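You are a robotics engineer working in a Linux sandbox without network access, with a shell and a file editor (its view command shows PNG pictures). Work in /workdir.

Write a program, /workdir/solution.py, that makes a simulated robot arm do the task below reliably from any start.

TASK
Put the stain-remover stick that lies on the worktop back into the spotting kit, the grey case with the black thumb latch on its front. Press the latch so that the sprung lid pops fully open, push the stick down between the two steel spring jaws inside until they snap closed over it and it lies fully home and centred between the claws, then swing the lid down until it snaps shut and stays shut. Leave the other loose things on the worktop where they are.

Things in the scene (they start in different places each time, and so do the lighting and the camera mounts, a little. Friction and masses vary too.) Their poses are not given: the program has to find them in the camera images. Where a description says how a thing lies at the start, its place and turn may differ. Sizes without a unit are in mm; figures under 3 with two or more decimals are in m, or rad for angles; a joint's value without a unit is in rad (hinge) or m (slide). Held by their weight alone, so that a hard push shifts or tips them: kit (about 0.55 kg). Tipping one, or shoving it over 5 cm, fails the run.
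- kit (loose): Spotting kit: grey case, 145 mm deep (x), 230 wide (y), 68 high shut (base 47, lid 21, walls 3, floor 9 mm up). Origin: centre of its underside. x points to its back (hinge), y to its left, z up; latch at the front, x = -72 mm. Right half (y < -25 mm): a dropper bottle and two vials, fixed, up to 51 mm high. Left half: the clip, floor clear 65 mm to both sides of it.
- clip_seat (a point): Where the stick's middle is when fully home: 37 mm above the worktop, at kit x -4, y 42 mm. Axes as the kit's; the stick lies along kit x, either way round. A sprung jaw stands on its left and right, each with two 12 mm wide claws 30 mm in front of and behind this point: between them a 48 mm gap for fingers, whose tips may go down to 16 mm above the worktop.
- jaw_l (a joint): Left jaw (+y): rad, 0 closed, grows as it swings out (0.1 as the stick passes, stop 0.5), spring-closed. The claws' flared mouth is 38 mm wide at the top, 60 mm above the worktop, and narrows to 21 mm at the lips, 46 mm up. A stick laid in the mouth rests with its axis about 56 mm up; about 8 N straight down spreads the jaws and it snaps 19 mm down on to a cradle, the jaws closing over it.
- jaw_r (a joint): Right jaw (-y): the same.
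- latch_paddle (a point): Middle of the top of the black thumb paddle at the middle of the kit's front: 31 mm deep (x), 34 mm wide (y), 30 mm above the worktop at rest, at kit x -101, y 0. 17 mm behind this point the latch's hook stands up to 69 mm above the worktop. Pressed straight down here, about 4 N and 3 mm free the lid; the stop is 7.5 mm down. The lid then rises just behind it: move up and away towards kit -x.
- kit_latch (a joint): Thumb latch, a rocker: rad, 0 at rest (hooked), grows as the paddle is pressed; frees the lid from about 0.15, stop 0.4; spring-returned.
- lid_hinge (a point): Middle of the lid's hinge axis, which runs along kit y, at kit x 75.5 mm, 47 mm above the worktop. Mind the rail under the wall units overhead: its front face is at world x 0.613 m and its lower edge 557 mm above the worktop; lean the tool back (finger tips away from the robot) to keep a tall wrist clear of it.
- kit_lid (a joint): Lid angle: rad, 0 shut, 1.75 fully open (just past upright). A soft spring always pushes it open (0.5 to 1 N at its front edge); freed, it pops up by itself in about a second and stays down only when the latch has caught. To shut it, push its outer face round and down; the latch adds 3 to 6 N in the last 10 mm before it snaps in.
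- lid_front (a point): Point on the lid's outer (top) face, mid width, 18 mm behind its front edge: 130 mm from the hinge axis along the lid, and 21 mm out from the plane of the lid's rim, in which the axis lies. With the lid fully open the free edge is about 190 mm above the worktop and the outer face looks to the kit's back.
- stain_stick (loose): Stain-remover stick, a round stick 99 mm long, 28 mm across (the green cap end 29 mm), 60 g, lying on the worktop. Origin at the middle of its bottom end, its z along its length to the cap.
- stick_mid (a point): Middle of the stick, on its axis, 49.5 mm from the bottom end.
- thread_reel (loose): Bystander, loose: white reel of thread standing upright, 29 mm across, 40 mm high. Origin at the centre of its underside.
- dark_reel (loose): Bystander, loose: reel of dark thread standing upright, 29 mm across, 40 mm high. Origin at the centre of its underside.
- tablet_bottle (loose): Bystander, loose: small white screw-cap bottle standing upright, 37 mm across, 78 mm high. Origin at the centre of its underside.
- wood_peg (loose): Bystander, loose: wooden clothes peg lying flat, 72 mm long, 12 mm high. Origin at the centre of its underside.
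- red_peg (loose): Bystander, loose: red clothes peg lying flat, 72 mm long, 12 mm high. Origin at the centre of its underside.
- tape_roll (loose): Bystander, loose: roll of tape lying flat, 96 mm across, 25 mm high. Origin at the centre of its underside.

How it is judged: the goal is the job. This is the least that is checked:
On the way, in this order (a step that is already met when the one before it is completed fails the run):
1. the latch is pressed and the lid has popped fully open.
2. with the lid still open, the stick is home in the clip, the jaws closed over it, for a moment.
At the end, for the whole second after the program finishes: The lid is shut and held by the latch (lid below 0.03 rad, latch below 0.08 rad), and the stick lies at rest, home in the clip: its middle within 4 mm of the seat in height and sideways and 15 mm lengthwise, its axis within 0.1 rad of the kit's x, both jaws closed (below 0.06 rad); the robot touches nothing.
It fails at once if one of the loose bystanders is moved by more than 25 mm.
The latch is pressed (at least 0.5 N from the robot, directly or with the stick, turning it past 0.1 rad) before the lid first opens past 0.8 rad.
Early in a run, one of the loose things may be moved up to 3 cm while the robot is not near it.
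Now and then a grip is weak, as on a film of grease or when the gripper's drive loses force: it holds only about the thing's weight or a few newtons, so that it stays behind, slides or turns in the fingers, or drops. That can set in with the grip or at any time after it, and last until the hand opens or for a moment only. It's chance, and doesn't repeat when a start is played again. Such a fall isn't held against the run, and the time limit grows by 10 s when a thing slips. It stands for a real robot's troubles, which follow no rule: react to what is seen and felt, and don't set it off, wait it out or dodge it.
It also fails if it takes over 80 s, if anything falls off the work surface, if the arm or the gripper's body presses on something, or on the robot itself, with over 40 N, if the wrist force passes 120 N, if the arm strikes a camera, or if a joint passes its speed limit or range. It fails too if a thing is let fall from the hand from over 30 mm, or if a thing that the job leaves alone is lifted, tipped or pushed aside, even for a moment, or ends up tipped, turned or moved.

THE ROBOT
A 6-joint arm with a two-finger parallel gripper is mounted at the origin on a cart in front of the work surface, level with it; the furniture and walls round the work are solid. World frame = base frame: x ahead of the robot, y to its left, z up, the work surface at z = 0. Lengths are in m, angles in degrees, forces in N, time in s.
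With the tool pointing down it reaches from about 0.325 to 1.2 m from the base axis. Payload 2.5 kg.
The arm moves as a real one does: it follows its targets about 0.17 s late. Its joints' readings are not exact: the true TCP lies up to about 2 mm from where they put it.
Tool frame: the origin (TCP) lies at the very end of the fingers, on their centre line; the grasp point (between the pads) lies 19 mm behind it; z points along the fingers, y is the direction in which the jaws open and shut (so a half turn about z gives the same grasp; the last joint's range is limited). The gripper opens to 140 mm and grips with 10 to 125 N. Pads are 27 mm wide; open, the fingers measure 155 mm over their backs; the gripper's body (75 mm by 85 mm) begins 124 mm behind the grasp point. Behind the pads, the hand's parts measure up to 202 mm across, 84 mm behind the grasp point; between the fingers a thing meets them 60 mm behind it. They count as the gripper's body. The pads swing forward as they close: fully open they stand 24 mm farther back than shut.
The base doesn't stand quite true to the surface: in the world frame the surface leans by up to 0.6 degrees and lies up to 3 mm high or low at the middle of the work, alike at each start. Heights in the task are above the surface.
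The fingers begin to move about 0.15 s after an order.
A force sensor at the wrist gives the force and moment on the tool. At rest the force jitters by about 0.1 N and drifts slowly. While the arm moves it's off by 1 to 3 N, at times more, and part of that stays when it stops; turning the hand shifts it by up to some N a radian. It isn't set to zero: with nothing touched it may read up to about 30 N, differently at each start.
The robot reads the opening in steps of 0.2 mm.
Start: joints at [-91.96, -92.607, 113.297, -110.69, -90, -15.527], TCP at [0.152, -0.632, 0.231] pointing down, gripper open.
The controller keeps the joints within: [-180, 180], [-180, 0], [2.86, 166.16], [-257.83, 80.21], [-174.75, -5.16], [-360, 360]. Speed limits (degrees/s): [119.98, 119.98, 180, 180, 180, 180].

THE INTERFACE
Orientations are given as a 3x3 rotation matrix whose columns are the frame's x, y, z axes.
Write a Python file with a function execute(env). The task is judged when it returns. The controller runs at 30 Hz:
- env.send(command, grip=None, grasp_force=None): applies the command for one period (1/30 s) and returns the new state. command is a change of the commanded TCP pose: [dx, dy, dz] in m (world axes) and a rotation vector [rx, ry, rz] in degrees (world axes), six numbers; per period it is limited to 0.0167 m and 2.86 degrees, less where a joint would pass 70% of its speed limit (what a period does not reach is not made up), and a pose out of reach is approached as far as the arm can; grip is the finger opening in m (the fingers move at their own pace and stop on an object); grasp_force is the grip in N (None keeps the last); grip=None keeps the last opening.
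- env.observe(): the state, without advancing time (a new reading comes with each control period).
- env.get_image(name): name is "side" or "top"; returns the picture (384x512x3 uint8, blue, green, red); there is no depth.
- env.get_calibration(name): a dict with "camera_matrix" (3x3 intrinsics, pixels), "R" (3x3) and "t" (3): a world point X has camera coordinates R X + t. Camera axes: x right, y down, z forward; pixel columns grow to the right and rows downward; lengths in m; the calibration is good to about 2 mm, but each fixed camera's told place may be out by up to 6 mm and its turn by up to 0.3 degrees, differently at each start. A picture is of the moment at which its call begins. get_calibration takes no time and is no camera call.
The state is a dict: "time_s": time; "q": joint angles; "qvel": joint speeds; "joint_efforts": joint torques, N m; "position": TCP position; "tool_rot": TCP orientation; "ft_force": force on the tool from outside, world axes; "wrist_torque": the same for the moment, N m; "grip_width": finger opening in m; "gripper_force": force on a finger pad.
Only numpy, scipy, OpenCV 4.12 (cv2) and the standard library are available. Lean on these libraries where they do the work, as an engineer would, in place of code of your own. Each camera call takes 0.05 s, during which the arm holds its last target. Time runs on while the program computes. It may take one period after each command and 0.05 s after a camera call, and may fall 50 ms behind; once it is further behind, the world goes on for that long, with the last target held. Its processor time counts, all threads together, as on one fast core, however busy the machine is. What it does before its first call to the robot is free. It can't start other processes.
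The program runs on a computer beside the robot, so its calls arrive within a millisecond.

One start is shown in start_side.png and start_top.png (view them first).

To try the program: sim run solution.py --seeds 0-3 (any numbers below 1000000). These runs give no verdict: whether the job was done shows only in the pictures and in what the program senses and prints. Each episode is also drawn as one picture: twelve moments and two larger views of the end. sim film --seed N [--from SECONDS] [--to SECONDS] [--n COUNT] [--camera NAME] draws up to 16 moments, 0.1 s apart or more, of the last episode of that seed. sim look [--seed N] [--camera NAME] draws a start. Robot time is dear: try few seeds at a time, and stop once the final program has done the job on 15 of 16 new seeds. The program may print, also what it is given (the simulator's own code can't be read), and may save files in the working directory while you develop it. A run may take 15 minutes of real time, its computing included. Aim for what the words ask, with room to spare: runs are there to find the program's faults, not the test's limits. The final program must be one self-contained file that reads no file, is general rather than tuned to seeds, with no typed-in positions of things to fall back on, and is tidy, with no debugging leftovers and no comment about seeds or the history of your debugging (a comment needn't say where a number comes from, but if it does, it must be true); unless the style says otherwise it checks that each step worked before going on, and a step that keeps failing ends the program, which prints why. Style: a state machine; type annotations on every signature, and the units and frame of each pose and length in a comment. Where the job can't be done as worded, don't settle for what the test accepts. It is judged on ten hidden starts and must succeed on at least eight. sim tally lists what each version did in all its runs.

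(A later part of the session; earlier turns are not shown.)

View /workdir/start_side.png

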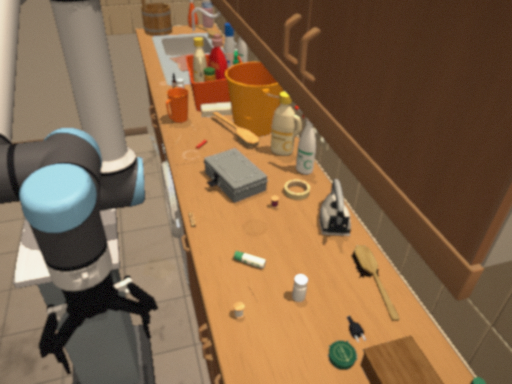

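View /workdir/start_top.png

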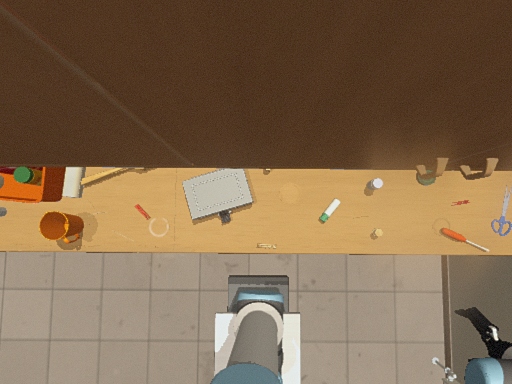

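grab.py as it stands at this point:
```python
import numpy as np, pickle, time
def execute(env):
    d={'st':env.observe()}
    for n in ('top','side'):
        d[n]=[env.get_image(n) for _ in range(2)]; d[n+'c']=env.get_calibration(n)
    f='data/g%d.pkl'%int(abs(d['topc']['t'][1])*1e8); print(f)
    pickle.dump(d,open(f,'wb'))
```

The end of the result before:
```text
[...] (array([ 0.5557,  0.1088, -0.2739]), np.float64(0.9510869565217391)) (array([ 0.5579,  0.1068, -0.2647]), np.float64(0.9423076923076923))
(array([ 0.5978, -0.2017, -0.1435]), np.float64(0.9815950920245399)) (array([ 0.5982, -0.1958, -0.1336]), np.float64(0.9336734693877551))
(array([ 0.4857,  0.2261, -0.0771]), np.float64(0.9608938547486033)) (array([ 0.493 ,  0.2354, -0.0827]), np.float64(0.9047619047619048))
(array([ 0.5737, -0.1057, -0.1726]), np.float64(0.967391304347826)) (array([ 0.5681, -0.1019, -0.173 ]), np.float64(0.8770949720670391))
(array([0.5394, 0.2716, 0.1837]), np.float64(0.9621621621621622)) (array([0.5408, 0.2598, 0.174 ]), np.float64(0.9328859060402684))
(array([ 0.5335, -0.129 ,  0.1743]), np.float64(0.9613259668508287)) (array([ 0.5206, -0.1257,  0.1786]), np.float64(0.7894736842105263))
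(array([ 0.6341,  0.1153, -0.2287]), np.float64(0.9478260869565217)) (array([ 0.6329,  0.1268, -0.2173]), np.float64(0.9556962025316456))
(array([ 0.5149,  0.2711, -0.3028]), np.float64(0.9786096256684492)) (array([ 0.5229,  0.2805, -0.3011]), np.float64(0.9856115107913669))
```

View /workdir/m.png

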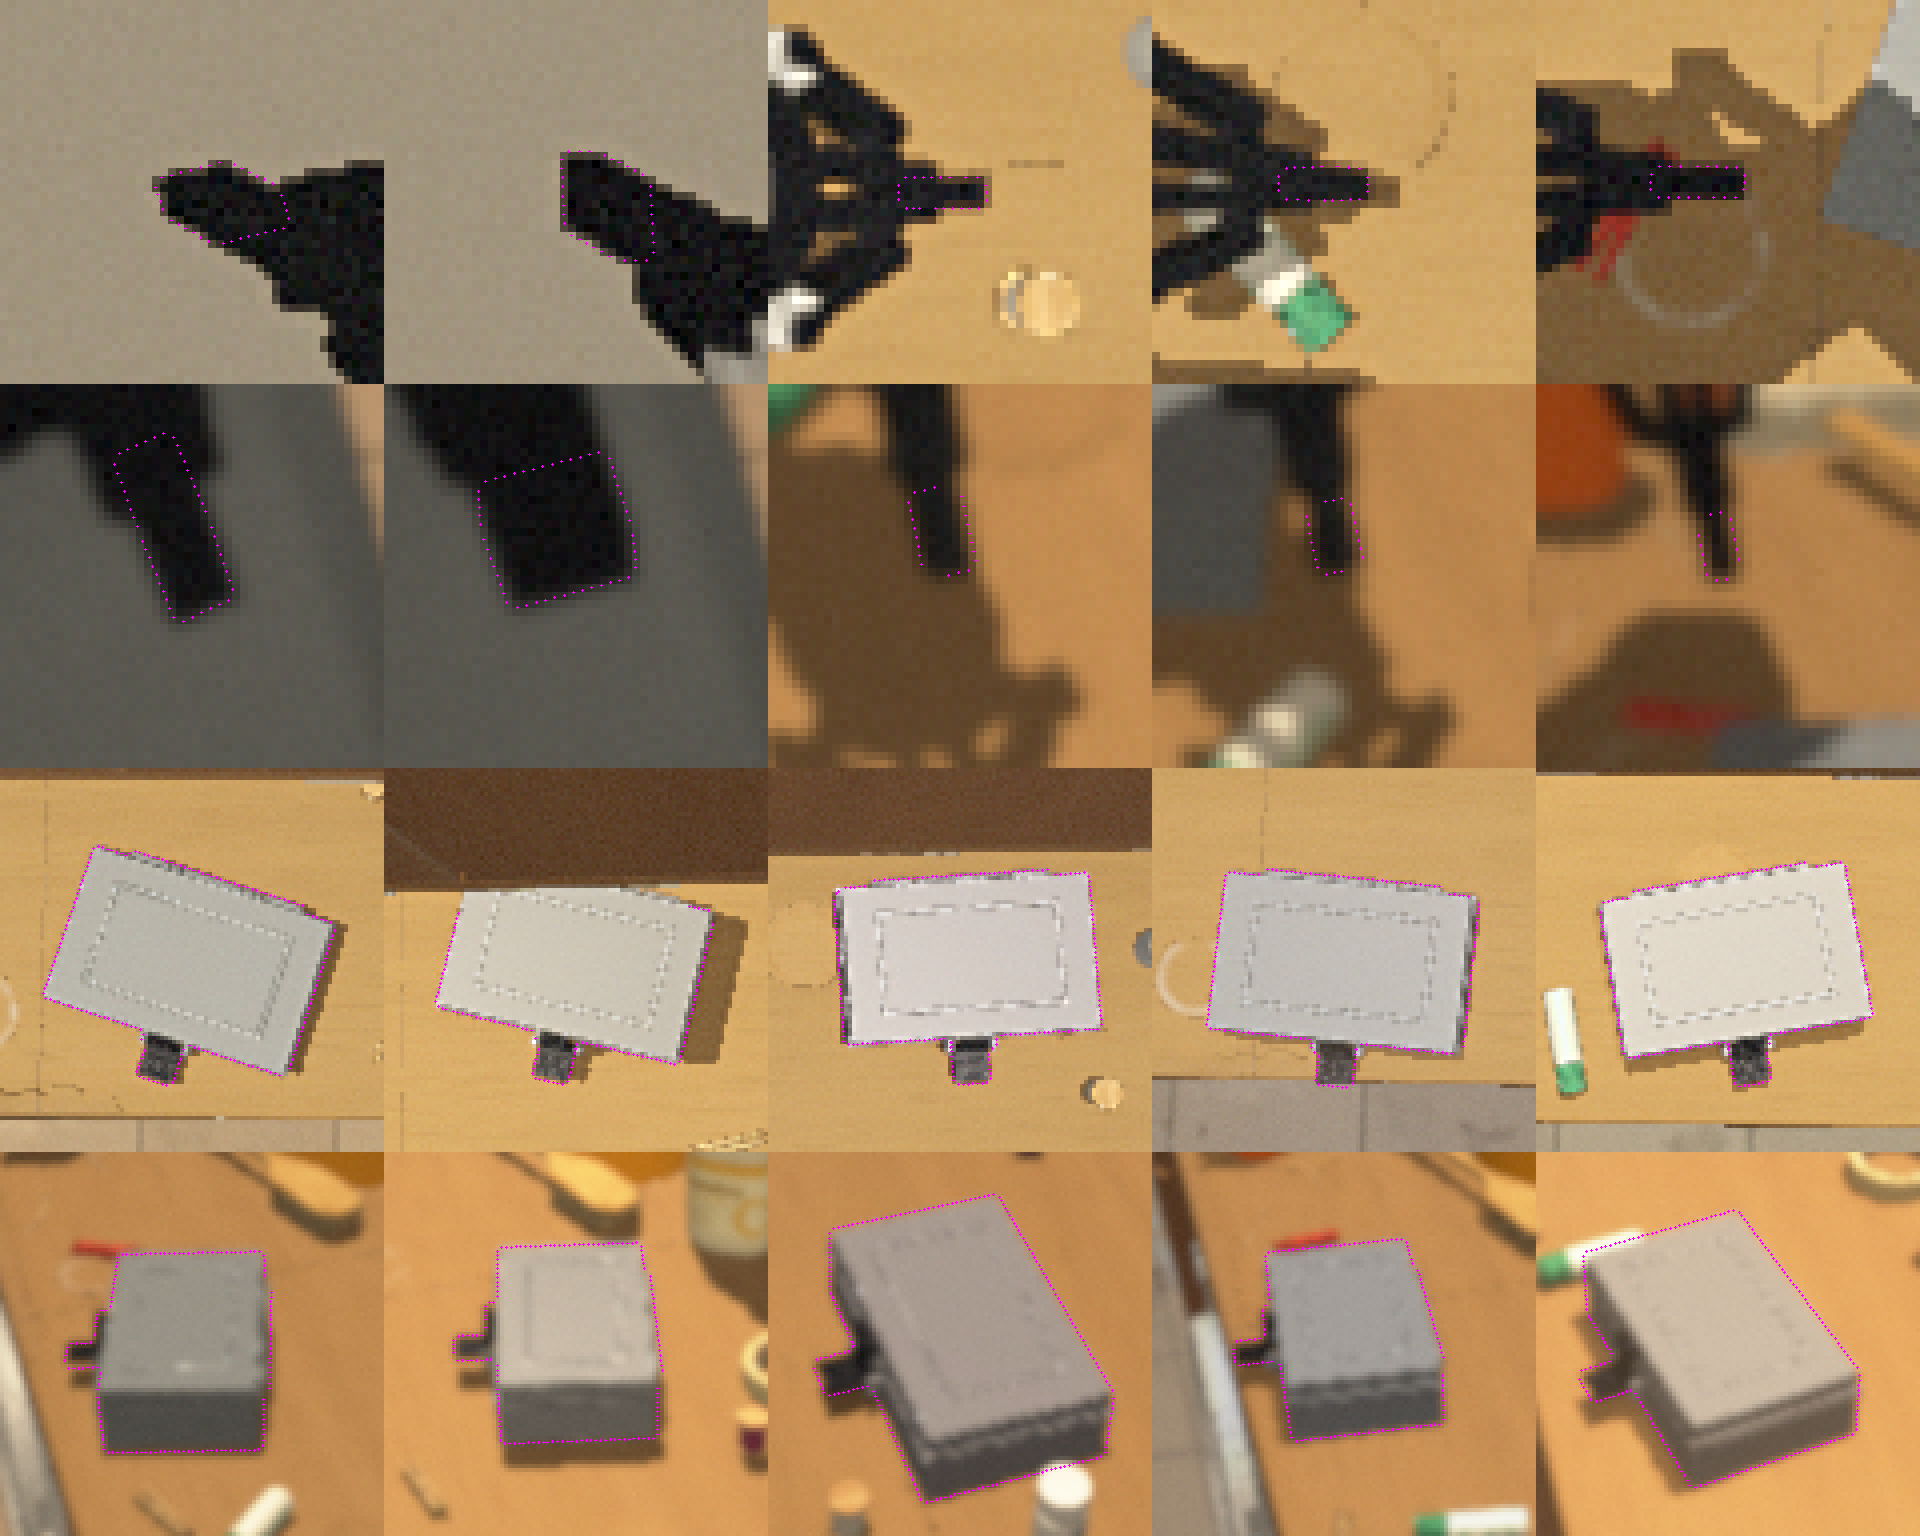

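```bash
cd /workdir; mkdir -p parts; cat > parts/a.py <<'E'
"""Put the stain-remover stick back into the spotting kit and shut the lid.

Units: lengths in m, angles in rad, forces in N, times in s, image positions in
pixels (column, row), unless a comment says otherwise.
Frames:
  world  the robot's base: x ahead, y left, z up
  kit    centre of the kit's underside: x to the hinge, y to its left, z up
  stick  middle of the stick: x along it, towards the green cap
  tool   the finger tips (TCP): z along the fingers, y the way they open
"""

import itertools
from enum import Enum, auto
from typing import Any, Callable, NamedTuple, Optional, Sequence

import cv2
import numpy as np
from numpy.typing import ArrayLike
from scipy.ndimage import map_coordinates
from scipy.optimize import least_squares
from scipy.spatial.transform import Rotation

Array = np.ndarray
Solids = list[Array]  # convex solids, each given by its corners (m)

PERIOD = 1 / 30  # s
UP = np.array([0.0, 0.0, 1.0])  # world direction
RAIL_X, RAIL_Z = 0.613, 0.557  # m, world: lower front edge of the wall units

KIT_HALF_X, KIT_HALF_Y = 0.0725, 0.115  # m, kit frame
BASE_TOP, LID_TOP = 0.047, 0.068  # m, kit z
SEAT = np.array([-0.004, 0.042, 0.037])  # m, kit frame
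PADDLE = np.array([-0.101, 0.0, 0.030])  # m, kit frame
HINGE = np.array([0.0755, 0.0, 0.047])  # m, kit frame
LID_OPEN = 1.75  # rad about kit y
STICK_HALF, STICK_RADIUS, CAP_LENGTH = 0.0495, 0.014, 0.029  # m, stick frame


class StepFailed(Exception):
    """A step did not have the effect it should have had."""


# ---------------------------------------------------------------- geometry


def turn(axis: str, angle: float) -> Array:
    """Matrix of a turn by angle (rad) about a coordinate axis."""
    return Rotation.from_euler(axis, angle).as_matrix()


def tool_rot(yaw: float, lean: float = 0.0, spin: float = 0.0) -> Array:
    """Tool orientation (world), angles in rad. The fingers point down, their tips
    leaning towards the heading yaw; with no spin they open across that heading."""
    return turn("z", yaw) @ turn("y", -lean) @ turn("z", spin) @ np.diag([1, -1, -1])


def box(xs: Sequence[float], ys: Sequence[float], zs: Sequence[float]) -> Array:
    """Corners of the box with these limits (m, the caller's frame)."""
    return np.array(list(itertools.product(xs, ys, zs)))


class Kit(NamedTuple):
    origin: Array  # m, world
    yaw: float  # rad about world z
    lid: float  # rad about kit y, 0 shut

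    def to_world(self, points: ArrayLike) -> Array:
        """Points (m) from the kit frame to the world frame."""
        return np.asarray(points) @ turn("z", self.yaw).T + self.origin

    def from_world(self, points: Array) -> Array:
        """Points (m) from the world frame to the kit frame."""
        return (points - self.origin) @ turn("z", self.yaw)

    def solids(self) -> Solids:
        """The kit's shape (m, world), built from boxes given in the kit frame."""
        depth, width = (-KIT_HALF_X, KIT_HALF_X), (-KIT_HALF_Y, KIT_HALF_Y)
        base = box(depth, width, (0.0, BASE_TOP))
        lid = (box(depth, width, (BASE_TOP, LID_TOP)) - HINGE) @ turn("y", self.lid).T
        paddle = box((-0.1165, -KIT_HALF_X), (-0.017, 0.017), (0.025, 0.030))
        hook = box((-0.084, -0.076), (-0.017, 0.017), (0.030, LID_TOP))
        hinge = box((KIT_HALF_X, 0.0795), (-0.085, 0.085), (0.043, 0.051))
        return list(self.to_world([base, lid + HINGE, paddle, hook, hinge]))


class Stick(NamedTuple):
    middle: Array  # m, world
    yaw: float  # rad about world z: heading of the cap
    slope: float  # rad: rise of the cap above the horizontal

    def rot(self) -> Array:
        """Orientation of the stick frame (world)."""
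        return turn("z", self.yaw) @ turn("y", -self.slope)

    def solids(self) -> Solids:
        """The stick's shape (m, world), as a prism."""
        angles = np.linspace(0, 2 * np.pi, 12, endpoint=False)
        ring = STICK_RADIUS * np.c_[np.zeros(12), np.cos(angles), np.sin(angles)]
        ends = np.vstack([ring - [STICK_HALF, 0, 0], ring + [STICK_HALF, 0, 0]])
        return [ends @ self.rot().T + self.middle]


class Camera(NamedTuple):
    matrix: Array  # intrinsics, pixels
    rot: Array  # world axes to camera axes
    centre: Array  # m, world

    def project(self, points: Array) -> Array:
        """Pixels of points (m, world)."""
        scaled = (points - self.centre) @ (self.matrix @ self.rot).T
        return scaled[..., :2] / scaled[..., 2:]

    def on_plane(self, pixel: ArrayLike, point: Array, normal: Array = UP) -> Array:
        """Where (m, world) a pixel's ray meets the plane through point (m, world)."""
        ray = self.rot.T @ np.linalg.solve(self.matrix, np.append(pixel, 1.0))
        return self.centre + ray * ((point - self.centre) @ normal) / (ray @ normal)

    def sees(self, points: Array) -> Array:
        """Which points (m, world) are not hidden by the wall units."""
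        rays = points - self.centre
        ahead = rays[..., 0] * (RAIL_Z - self.centre[2]) / rays[..., 2]
        return self.centre[0] + ahead < RAIL_X - 0.008

    def adjusted(self, change: Array) -> "Camera":
        """The camera after a shift (m, world) and a rotation vector (rad, camera)."""
        rot = Rotation.from_rotvec(change[3:]).as_matrix() @ self.rot
        return Camera(self.matrix, rot, self.centre + change[:3])


class View(NamedTuple):
    camera: Camera
    image: Array  # blue, green and red, or one value made from them


# ---------------------------------------------------------------- vision


def sample(image: Array, pixels: Array) -> Array:
    """Values of a one-channel image at fractional pixels."""
    return map_coordinates(image, [pixels[..., 1], pixels[..., 0]], order=1, mode="nearest")


def warmth(image: Array) -> Array:
    """High on wood, lit or shaded; near zero on grey, white, black and green."""
    return np.maximum(image[..., 2] - 1.15 * image[..., 0], 0)


def outline(camera: Camera, solids: Solids) -> tuple[Array, Array]:
    """Samples along the silhouette of solids (m, world): each as weights on the
    stacked corners, and its outward unit normal in the image."""
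    corners = np.vstack(solids)
    pixels = camera.project(corners).astype(np.float32)
    starts = np.cumsum([0] + [len(solid) for solid in solids])
    hulls = [a + cv2.convexHull(pixels[a:b], returnPoints=False).ravel()
             for a, b in zip(starts, starts[1:])]
    one_hot = np.eye(len(corners))
    weights, normals = [], []
    for hull in hulls:
        for i, j in zip(hull, np.roll(hull, -1)):
            du, dv = pixels[j] - pixels[i]
            length = np.hypot(du, dv) + 1e-9
            count = round(length / 1.3)
            share = (np.arange(count)[:, None] + 0.5) / max(count, 1)
            weights.append((1 - share) * one_hot[i] + share * one_hot[j])
            normals.append(np.tile([dv / length, -du / length], (count, 1)))
    weights, normals = np.vstack(weights), np.vstack(normals)
    keep = camera.sees(weights @ corners)
    outside = (camera.project(weights @ corners) + normals).tolist()
    for hull in hulls:
        polygon = pixels[hull]
        keep &= [cv2.pointPolygonTest(polygon, p, True) < -0.7 for p in outside]
    return weights[keep], normals[keep]


def edge_offsets(image: Array, pixels: Array, normals: Array,
                 reach: float) -> tuple[Array, Array]:
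    """Distance (pixels) along each normal to a rising edge within about reach
    (pixels), and whether there is a clear one."""
    steps = np.arange(-2 * reach - 1, 2 * reach + 1.01, 0.25)
    line, half = pixels[:, None] + steps[:, None] * normals[:, None], normals[:, None] / 2
    rise = np.maximum(sample(image, line + half) - sample(image, line - half), 0)
    best = np.argmax(rise * np.exp(-0.5 * (steps / reach) ** 2), axis=1)[:, None]
    peak = np.take_along_axis(rise, best, axis=1)
    weight = np.maximum(rise - peak / 2, 0) * (abs(steps - steps[best]) <= 1.5) + 1e-9
    return weight @ steps / weight.sum(axis=1), peak[:, 0] > 8


def fit_outline(views: Sequence[View], model: Callable[[Array], Solids], guess: Array,
                spread: ArrayLike) -> tuple[Array, list[float]]:
    """Fit a shape that is lower in value than its surroundings; spread tells how far
    each parameter may be from the guess. Returns the parameters and, for each view,
    the share of the silhouette that lies on an edge."""
    def misses(params: Array) -> list[Array]:
        corners = np.vstack(model(params))
        return [np.sum((camera.project(weights @ corners) - edge) * normals, axis=1)
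                for camera, weights, normals, edge in matches]

    def residuals(params: Array) -> Array:
        return np.concatenate(misses(params) + [0.3 * (params - guess) / spread])

    fitted = guess
    for reach in (2.5, 1.5, 1.0):  # pixels
        matches, counts = [], []
        solids = model(fitted)
        for camera, image in views:
            weights, normals = outline(camera, solids)
            pixels = camera.project(weights @ np.vstack(solids))
            offsets, clear = edge_offsets(image, pixels, normals, reach)
            edge = pixels + offsets[:, None] * normals
            matches.append((camera, weights[clear], normals[clear], edge[clear]))
            counts.append(max(len(clear), 1))
        fitted = least_squares(residuals, fitted, loss="cauchy", f_scale=0.4 * reach,
                               x_scale="jac", max_nfev=8).x
    return fitted, [np.sum(abs(m) < 0.9) / n for m, n in zip(misses(fitted), counts)]


def find_finger_tips(view: View, tcp: Array, rot: Array) -> Optional[Array]:
    """Pixel at which the TCP of the shut, black fingers is seen, if it is seen
    clearly, given the tool's pose (m, world)."""
    pads = box((-0.0125, 0.0125), (-0.006, 0.006), (-0.040, 0.0))  # m, tool frame
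    backs = box((-0.0135, 0.0135), (-0.014, 0.014), (-0.070, -0.032))  # m, tool frame
    solids = [pads @ rot.T + tcp, backs @ rot.T + tcp]
    weights, normals = outline(view.camera, solids)
    on_pads = weights[:, :len(pads)].any(axis=1)
    pixels = view.camera.project(weights[on_pads] @ np.vstack(solids))
    normals = normals[on_pads]
    expected = view.camera.project(tcp)
    along = expected - view.camera.project(tcp - 0.01 * rot[:, 2])
    on_end = normals @ along > 0.5 * np.linalg.norm(along)

    red = view.image[..., 2]
    level = np.log(np.minimum(red, 100) + 10)  # plays down the edges of shadows
    shifts = np.mgrid[-6:6.1:0.5, -6:6.1:0.5].reshape(2, -1).T
    tried = pixels + shifts[:, None]
    contrast = sample(level, tried + normals) - 1.5 * sample(level, tried - normals)
    shift = shifts[np.argmax(contrast[:, on_end].mean(1) + contrast[:, ~on_end].mean(1))]
    for _ in range(2):
        offsets, clear = edge_offsets(red, pixels + shift, normals, 0.8)
        if clear[on_end].mean() < 0.5 or clear.mean() < 0.7:
            return None
        shift = shift + np.linalg.lstsq(normals[clear], offsets[clear], rcond=None)[0]
    return expected + shift


def refine_camera(camera: Camera, points: Array, pixels: Array) -> tuple[Camera, float]:
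    """The camera nudged so that it sees points (m, world) at pixels, and the median
    miss that remains (pixels)."""
    spread = np.repeat([0.0035, 0.003], 3)  # m and rad: usual error of the told pose

    def misses(change: Array) -> Array:
        return camera.adjusted(change * spread).project(points) - pixels

    change = least_squares(lambda c: np.r_[misses(c).ravel() / 0.35, c], np.zeros(6),
                           loss="soft_l1", f_scale=2.0).x
    miss = np.median(np.linalg.norm(misses(change), axis=1))
    return camera.adjusted(change * spread), float(miss)


def fit_kit(views: Sequence[View], guess: Kit) -> tuple[Kit, list[float]]:
    """The kit's pose (world) near a guess, and how well it fits each view (0 to 1)."""
    params, quality = fit_outline(
        [View(camera, warmth(image)) for camera, image in views],
        lambda p: Kit(p[:3], p[3], guess.lid).solids(),
        np.r_[guess.origin, guess.yaw], [0.02, 0.02, 0.002, 0.2])
    return Kit(params[:3], params[3], guess.lid), quality


def search_kit(top: View) -> Kit:
    """Rough pose (world) of the shut kit: a grey oblong on wood with a black tab,
    matched in a plan of the worktop drawn at the height of the lid."""
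    cell = 0.004  # m
    xs, ys = np.mgrid[0.25:0.86:cell, -0.65:0.65:cell]  # m, world
    points = np.dstack([xs, ys, np.full_like(xs, LID_TOP)])
    plan = cv2.remap(top.image, top.camera.project(points).astype(np.float32), None,
                     cv2.INTER_LINEAR)
    seen = top.camera.sees(points)
    grey = (np.where(warmth(plan) < 0.12 * plan[..., 2], 1, -1) * seen).astype(np.float32)
    black = ((plan.max(axis=2) < 90) & (grey > 0)).astype(np.float32)

    half = 38  # cells
    offsets = np.dstack(np.mgrid[-half:half + 1, -half:half + 1]) * cell
    found = []
    for yaw in np.radians(np.arange(-48, 49, 4)):
        x, y = np.moveaxis(offsets @ turn("z", yaw)[:2, :2], 2, 0)  # m, kit frame
        beyond = np.maximum(abs(x) - KIT_HALF_X, abs(y) - KIT_HALF_Y)
        case = np.select([beyond < 0, beyond < 0.02], [1, -1]).astype(np.float32)
        tab = ((abs(x - PADDLE[0]) < 0.016) & (abs(y) < 0.017)).astype(np.float32)
        score = (cv2.matchTemplate(grey, case, cv2.TM_CCORR)
                 + 5 * cv2.matchTemplate(black, tab, cv2.TM_CCORR))
        _, best, _, (column, row) = cv2.minMaxLoc(score)
        found.append((best, Kit(points[row + half, column + half] - LID_TOP * UP, yaw, 0.0)))
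    return max(found, key=lambda entry: entry[0])[1]


E
cat > parts/c.py <<'E'
# ---------------------------------------------------------------- motion


class Arm:
    """Smooth, force-watched moves of the TCP. Poses are in the world frame, in m."""

    def __init__(self, env: Any) -> None:
        self.env = env
        self.state = env.observe()
        self.target = self.position  # m, world: the commanded TCP
        self.target_rot = np.array(self.state["tool_rot"])

    @property
    def position(self) -> Array:
        """Measured TCP (m, world)."""
        return np.array(self.state["position"])

    @property
    def force(self) -> Array:
        """Wrist force (N, world), offset included."""
        return np.array(self.state["ft_force"])

    @property
    def opening(self) -> float:
        """Gap between the pads (m, tool y)."""
        return float(self.state["grip_width"])

    def step(self, target: Array, rot: Array) -> None:
        """Command a pose (m, world) for one period."""
        spin = Rotation.from_matrix(rot @ self.target_rot.T).as_rotvec(degrees=True)
        self.state = self.env.send(np.r_[target - self.target, spin])
        self.target, self.target_rot = target, rot

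    def hold(self, duration: float) -> Array:
        """Keep the target for a time (s); returns the mean wrist force (N, world)."""
        forces = []
        for _ in range(round(duration / PERIOD)):
            self.step(self.target, self.target_rot)
            forces.append(self.force)
        return np.mean(forces, axis=0)

    def grip(self, opening: float, force: float = 20.0) -> None:
        """Order a finger opening (m, tool y) and a grip (N), without waiting."""
        self.state = self.env.send(np.zeros(6), opening, force)

    def await_fingers(self) -> None:
        """Wait until the fingers have stopped."""
        self.hold(0.2)
        for _ in range(20):
            before = self.opening
            self.hold(0.13)
            if abs(self.opening - before) < 0.0003:
                return

    def follow(self, path: Callable[[float], tuple[Array, Array]], duration: float) -> None:
        """Run along path(0 to 1), a pose (m, world); back off if something is hit."""
        count = int(np.ceil(duration / PERIOD))
        free, trail = self.force, []
        for share in np.arange(1, count + 1) / count:
            trail.append((self.target, self.target_rot))
            self.step(*path(share * share * (3 - 2 * share)))
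            if np.linalg.norm(self.force - free) > 35.0:
                self.hold(0.1)
                for pose in trail[:-12:-1]:
                    self.step(*pose)
                raise StepFailed("the hand ran into something")

    def move(self, target: ArrayLike, rot: Optional[Array] = None,
             speed: float = 0.28) -> None:
        """Move straight to a pose (m, world) at a mean speed (m/s)."""
        start, start_rot = self.target, self.target_rot
        shift = np.asarray(target) - start
        spin = Rotation.from_matrix((start_rot if rot is None else rot) @ start_rot.T)
        distance, angle = np.linalg.norm(shift), spin.magnitude()
        duration = max(distance / speed, 2 * distance ** 0.5, angle / 0.9, 0.8 * angle ** 0.5)
        self.follow(lambda s: (start + s * shift, (spin ** s).as_matrix() @ start_rot),
                    max(duration, PERIOD))

    def settle(self) -> None:
        """Come to rest in free space and make up any motion the controller left out."""
        self.hold(0.3)
        for _ in range(10):
            if np.abs(self.state["qvel"]).max() < 0.5:  # degrees/s
                break
            self.hold(PERIOD)
        target, rot, actual = self.target, self.target_rot, np.array(self.state["tool_rot"])
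        if (np.linalg.norm(self.position - target) > 0.0015
                or Rotation.from_matrix(actual @ rot.T).magnitude() > 0.01):
            self.target, self.target_rot = self.position, actual
            self.move(target, rot)
            self.hold(0.4)

    def press_down(self, lowest: float, limit: float, speed: float, free: Array) -> bool:
        """Lower the TCP at speed (m/s) to lowest (m, world z). Stops early, and returns
        True, once the force is limit (N) above the free reading (N, world)."""
        while self.force[2] - free[2] < limit:
            if self.target[2] <= lowest + 1e-6:
                return False
            drop = min(speed * PERIOD, self.target[2] - lowest)
            self.step(self.target - drop * UP, self.target_rot)
        return True

    def rise_to(self, height: float) -> None:
        """Lift the TCP straight up to height (m, world z), unless it is higher."""
        if self.target[2] < height:
            self.move([*self.target[:2], height])


E
cat > parts/ex2.py <<'E'
def execute(env):
    arm=Arm(env);cams=[]
    for n in('top','side'):
        c=env.get_calibration(n);cams.append(Camera(c['camera_matrix'],c['R'],-c['R'].T@c['t']))
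    look=lambda:[View(c,env.get_image(n).astype(np.float32)) for c,n in zip(cams,('top','side'))]
    arm.grip(0)
    S=[[],[]]
    for y,yaw in((-.3,.2),(-.05,-.2),(.2,.2)):
        arm.move([.5,y,.14],turn('z',yaw)@turn('x',-.7)@tool_rot(-np.pi/2));arm.settle()
        for v,s in zip(look(),S):
            px=find_finger_tips(v,arm.position,arm.state['tool_rot']);print(px-v.camera.project(arm.position));s.append((arm.position,px))
    for i in(0,1):
        cams[i],m=refine_camera(cams[i],*map(np.array,zip(*S[i])));print(m)
    arm.move([.35,.25,.14],tool_rot(-np.pi/2));arm.settle()
    V=look();g=search_kit(V[0]);kit,q=fit_kit(V,g);print(g,kit,q,fit_kit(V[:1],kit),fit_kit(V[1:],kit),arm.state['time_s'])
    R=tool_rot(kit.yaw,.25,-np.pi/2)
    arm.move(kit.to_world(PADDLE+[-.02,0,.07]),R)
    arm.move(kit.to_world(PADDLE+[-.003,0,.01]));arm.settle();f=arm.hold(.15)
    arm.press_down(kit.origin[2]+.022,7,.008,f);arm.hold(.2)
    arm.move(kit.to_world(PADDLE+[-.035,0,.06]))
    arm.move([.35,.25,.14],tool_rot(0));arm.settle()
    V=look();print(fit_kit(V,kit),fit_kit(V,kit._replace(lid=LID_OPEN)))
    env.extra=[tuple(c) for c in cams],tuple(kit)
E
cat > parts/rec.py <<'E'

import pickle as _p, traceback as _tb
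_execute=execute
class _Rec:
    def __init__(s,e): s.e=e;s.log=[];s.shots=[];s.p=np.array(e.observe()['position']);s.extra=None
    def send(s,c,grip=None,grasp_force=None):
        st=s.e.send(c,grip,grasp_force);s.p=s.p+np.array(c[:3]);s.log.append((st,s.p));return st
    def observe(s): return s.e.observe()
    def get_calibration(s,n): return s.e.get_calibration(n)
    def get_image(s,n):
        st=s.e.observe();i=s.e.get_image(n);s.shots.append((n,st,i));return i
def execute(env):
    np.set_printoptions(precision=4,suppress=True,linewidth=160,legacy='1.25')
    r=_Rec(env)
    try:_execute(r)
    except Exception:print(_tb.format_exc())
    f='data/g%d.pkl'%int(abs(env.get_calibration('top')['t'][1])*1e8);print(f)
    _p.dump((r.log,r.shots,r.extra),open(f,'wb'))
E
cat > go.sh <<'E'
# usage: go.sh program seeds
sim run $1 --seeds $2 | tee o.txt
python3 - <<'P'
import re,os
for s,f in re.findall(r'seed (\d+):.*?(data/g\d+.pkl)',open('o.txt').read(),re.S): os.rename(f,f'data/r{s}.pkl')
P
E
cat parts/{a,c,ex2,rec}.py > dev.py; sh go.sh dev.py 0
python3 - <<'E'
import pickle,cv2,numpy as np
log,shots,ex=pickle.load(open('data/r0.pkl','rb'))
for s,p in log:
    if p[2]<.045:print(round(s['time_s'],2),round(p[2],4),s['position'][2].round(4),s['ft_force'].round(2))
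print(np.max([s['q'] for s,p in log],0),np.min([s['q'] for s,p in log],0))
cv2.imwrite('m.png',np.vstack([cv2.resize(shots[-2][2][160:260,160:310],None,fx=8,fy=8,interpolation=0),cv2.resize(shots[-1][2][110:235,150:300],None,fx=8,fy=8,interpolation=0)]))
E
```

View /workdir/m.png

```text
seed 0: ran (14.72 s, 0.05 s of it while the program computed)
  peaks (forces smoothed over 0.04 s; joint_speed as a share of its limit): {'wrist_N': 9.25, 'joint_speed': 0.55}
  printed:
    [-0.2636 -0.8687]
    [-1.2915 -0.7154]
    [-0.3341 -1.4325]
    [-1.0358 -0.5145]
    [-0.3741 -1.4149]
    [-1.1161 -1.046 ]
    0.21636116498402716
    0.24104192349607304
    Kit(origin=array([0.522, 0.17 , 0.   ]), yaw=-0.2792526803190927, lid=0.0) Kit(origin=array([ 0.5199,  0.1735, -0.0055]), yaw=-0.30427684869211874, lid=0.0) [0.9293478260869565, 0.9527027027027027] (Kit(origin=array([0.5188, 0.1723, 0.0066]), yaw=-0.3114626244646145, lid=0.0), [0.9680851063829787]) (Kit(origin=array([0.5176, 0.1584, 0.0046]), yaw=-0.29839704875047507, lid=0.0), [0.9328859060402684]) 6.6
    (Kit(origin=array([ 0.5186,  0.1725, -0.0067]), yaw=-0.31157694732988417, lid=0.0), [0.7417582417582418, 0.5743243243243243]) (Kit(origin=array([ 0.5182,  0.1734, -0.0053]), yaw=-0.30943402504182344, lid=1.75), [0.8457446808510638, 0.8888888888888888])
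    data/g62218550.pkl
seed 0 drawn, picture: /workdir/pics/film_15_0.png
1 run
7.72 0.045 0.071 [  4.6    7.68 -12.38]
7.75 0.0407 0.0658 [  4.04   7.35 -11.95]
7.78 0.0374 0.0604 [  5.4    7.78 -12.85]
7.82 0.0352 0.0553 [  5.32   7.9  -13.26]
7.85 0.0345 0.0505 [  5.66   7.26 -12.92]
7.88 0.0345 0.0464 [  5.43   7.69 -12.7 ]
7.92 0.0345 0.0429 [  4.93   8.29 -12.95]
7.95 0.0345 0.0402 [  4.84   7.22 -13.29]
7.98 0.0345 0.0384 [  4.42   6.8  -13.32]
8.02 0.0345 0.0371 [  4.8    6.78 -13.1 ]
8.05 0.0345 0.0362 [  4.91   7.4  -13.13]
8.08 0.0345 0.0356 [  5.07   7.34 -12.62]
8.12 0.0345 0.0352 [  4.84   7.28 -12.5 ]
8.15 0.0345 0.035 [  4.74   7.1  -12.57]
8.18 0.0345 0.0348 [  4.88   7.22 -12.45]
8.22 0.0345 0.0347 [  4.8    7.19 -12.41]
8.25 0.0345 0.0346 [  4.94   7.01 -12.37]
8.28 0.0345 0.0346 [  4.88   7.13 -12.49]
8.32 0.0345 0.0346 [  4.85   7.16 -12.34]
8.35 0.0345 0.0345 [  4.74   7.01 -12.22]
8.38 0.0345 0.0345 [  4.8    7.15 -12.35]
8.42 0.0342 0.0345 [  4.86   7.14 -12.37]
8.45 0.0339 0.0345 [  4.79   7.15 -12.2 ]
8.48 0.0337 0.0345 [  4.84   7.08 -12.16]
8.52 0.0334 0.0344 [  4.73   7.23 -12.36]
8.55 0.0331 0.0342 [  4.84   7.07 -12.39]
8.58 0.0329 0.034 [  4.85   7.23 -12.49]
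8.62 0.0326 0.0338 [  4.84   6.8  -12.45]
8.65 0.0323 0.0336 [  4.84   6.68 -12.61]
8.68 0.0321 0.0333 [  4.83   6.99 -12.56]
8.72 0.0318 0.0331 [  4.9    7.06 -12.11]
8.75 0.0315 0.0328 [  5.11   7.2  -12.4 ]
8.78 0.0313 0.0326 [  5.21   7.19 -12.45]
8.82 0.031 0.0323 [  4.84   7.24 -12.69]
8.85 0.0307 0.0321 [  4.73   7.24 -12.64]
8.88 0.0305 0.0318 [  4.82   7.15 -12.58]
8.92 0.0302 0.0315 [  4.74   7.13 -12.27]
8.95 0.0299 0.0313 [  4.47   6.97 -12.52]
8.98 0.0297 0.031 [  4.76   6.97 -12.2 ]
9.02 0.0294 0.0307 [  4.83   7.07 -12.23]
9.05 0.0291 0.0304 [  4.61   6.83 -12.39]
9.08 0.0289 0.0302 [  4.51   6.87 -12.29]
9.12 0.0286 0.0299 [  4.26   6.91 -11.06]
9.15 0.0283 0.0297 [  3.9    7.02 -10.49]
9.18 0.0281 0.0294 [  3.62   7.02 -10.44]
9.22 0.0278 0.0292 [  3.51   6.85 -10.59]
9.25 0.0275 0.0289 [  3.54   7.13 -10.33]
9.28 0.0273 0.0286 [  3.57   7.09 -10.42]
9.32 0.027 0.0283 [  3.56   7.14 -10.6 ]
9.35 0.0267 0.0281 [  3.77   7.16 -10.68]
9.38 0.0265 0.0278 [  3.6    7.2  -10.23]
9.42 0.0262 0.0276 [  3.46   7.13 -10.12]
9.45 0.0259 0.0273 [  3.46   7.17 -10.17]
9.48 0.0257 0.0271 [  3.46   7.05 -10.28]
9.52 0.0254 0.0268 [ 3.15  7.06 -9.83]
9.55 0.0251 0.0265 [ 3.32  6.98 -9.77]
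9.58 0.0249 0.0262 [ 3.32  6.93 -9.58]
9.62 0.0246 0.026 [ 3.52  6.85 -9.34]
9.65 0.0243 0.0257 [ 3.48  6.54 -9.34]
9.68 0.0241 0.0255 [ 3.47  6.62 -9.25]
9.72 0.0238 0.0252 [ 3.23  6.55 -9.4 ]
9.75 0.0235 0.025 [ 3.4   6.37 -9.14]
9.78 0.0233 0.0247 [ 3.49  6.44 -9.11]
9.82 0.023 0.0245 [ 3.71  6.37 -9.07]
9.85 0.0227 0.0242 [ 3.73  6.29 -8.61]
9.88 0.0225 0.024 [ 3.74  6.04 -8.74]
9.92 0.0222 0.0237 [ 3.84  6.15 -8.63]
9.95 0.0219 0.0235 [ 3.85  5.93 -8.3 ]
9.98 0.0217 0.0232 [ 3.54  5.77 -7.44]
10.02 0.0214 0.023 [ 2.62  5.89 -5.98]
10.05 0.0211 0.0228 [ 2.47  5.82 -5.46]
10.08 0.0209 0.0225 [ 2.58  5.74 -4.96]
10.12 0.0209 0.0223 [ 2.72  5.45 -4.67]
10.15 0.0209 0.0221 [ 2.65  5.66 -4.5 ]
10.18 0.0209 0.0219 [ 2.62  5.48 -4.18]
10.22 0.0209 0.0217 [ 2.44  5.29 -3.93]
10.25 0.0209 0.0216 [ 2.33  5.21 -3.68]
10.28 0.0209 0.0215 [ 2.56  5.11 -3.69]
10.32 0.0215 0.0215 [ 2.5   4.88 -3.71]
10.35 0.0233 0.0215 [ 3.    5.31 -3.72]
10.38 0.0261 0.0216 [ 3.56  5.47 -4.3 ]
10.42 0.0298 0.0221 [ 5.16  5.5  -4.71]
10.45 0.0341 0.0231 [ 8.48  5.24 -7.04]
10.48 0.039 0.0247 [ 8.24  6.2  -9.79]
10.52 0.0443 0.0268 [  7.37   6.06 -10.84]
[  27.07913641  -87.06885074  150.93577649 -110.68689693  -88.96384301
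  118.14828665] [ -91.96024913 -115.65185769  113.29588682 -169.55837983 -129.77464055
  -15.5287934 ]
```

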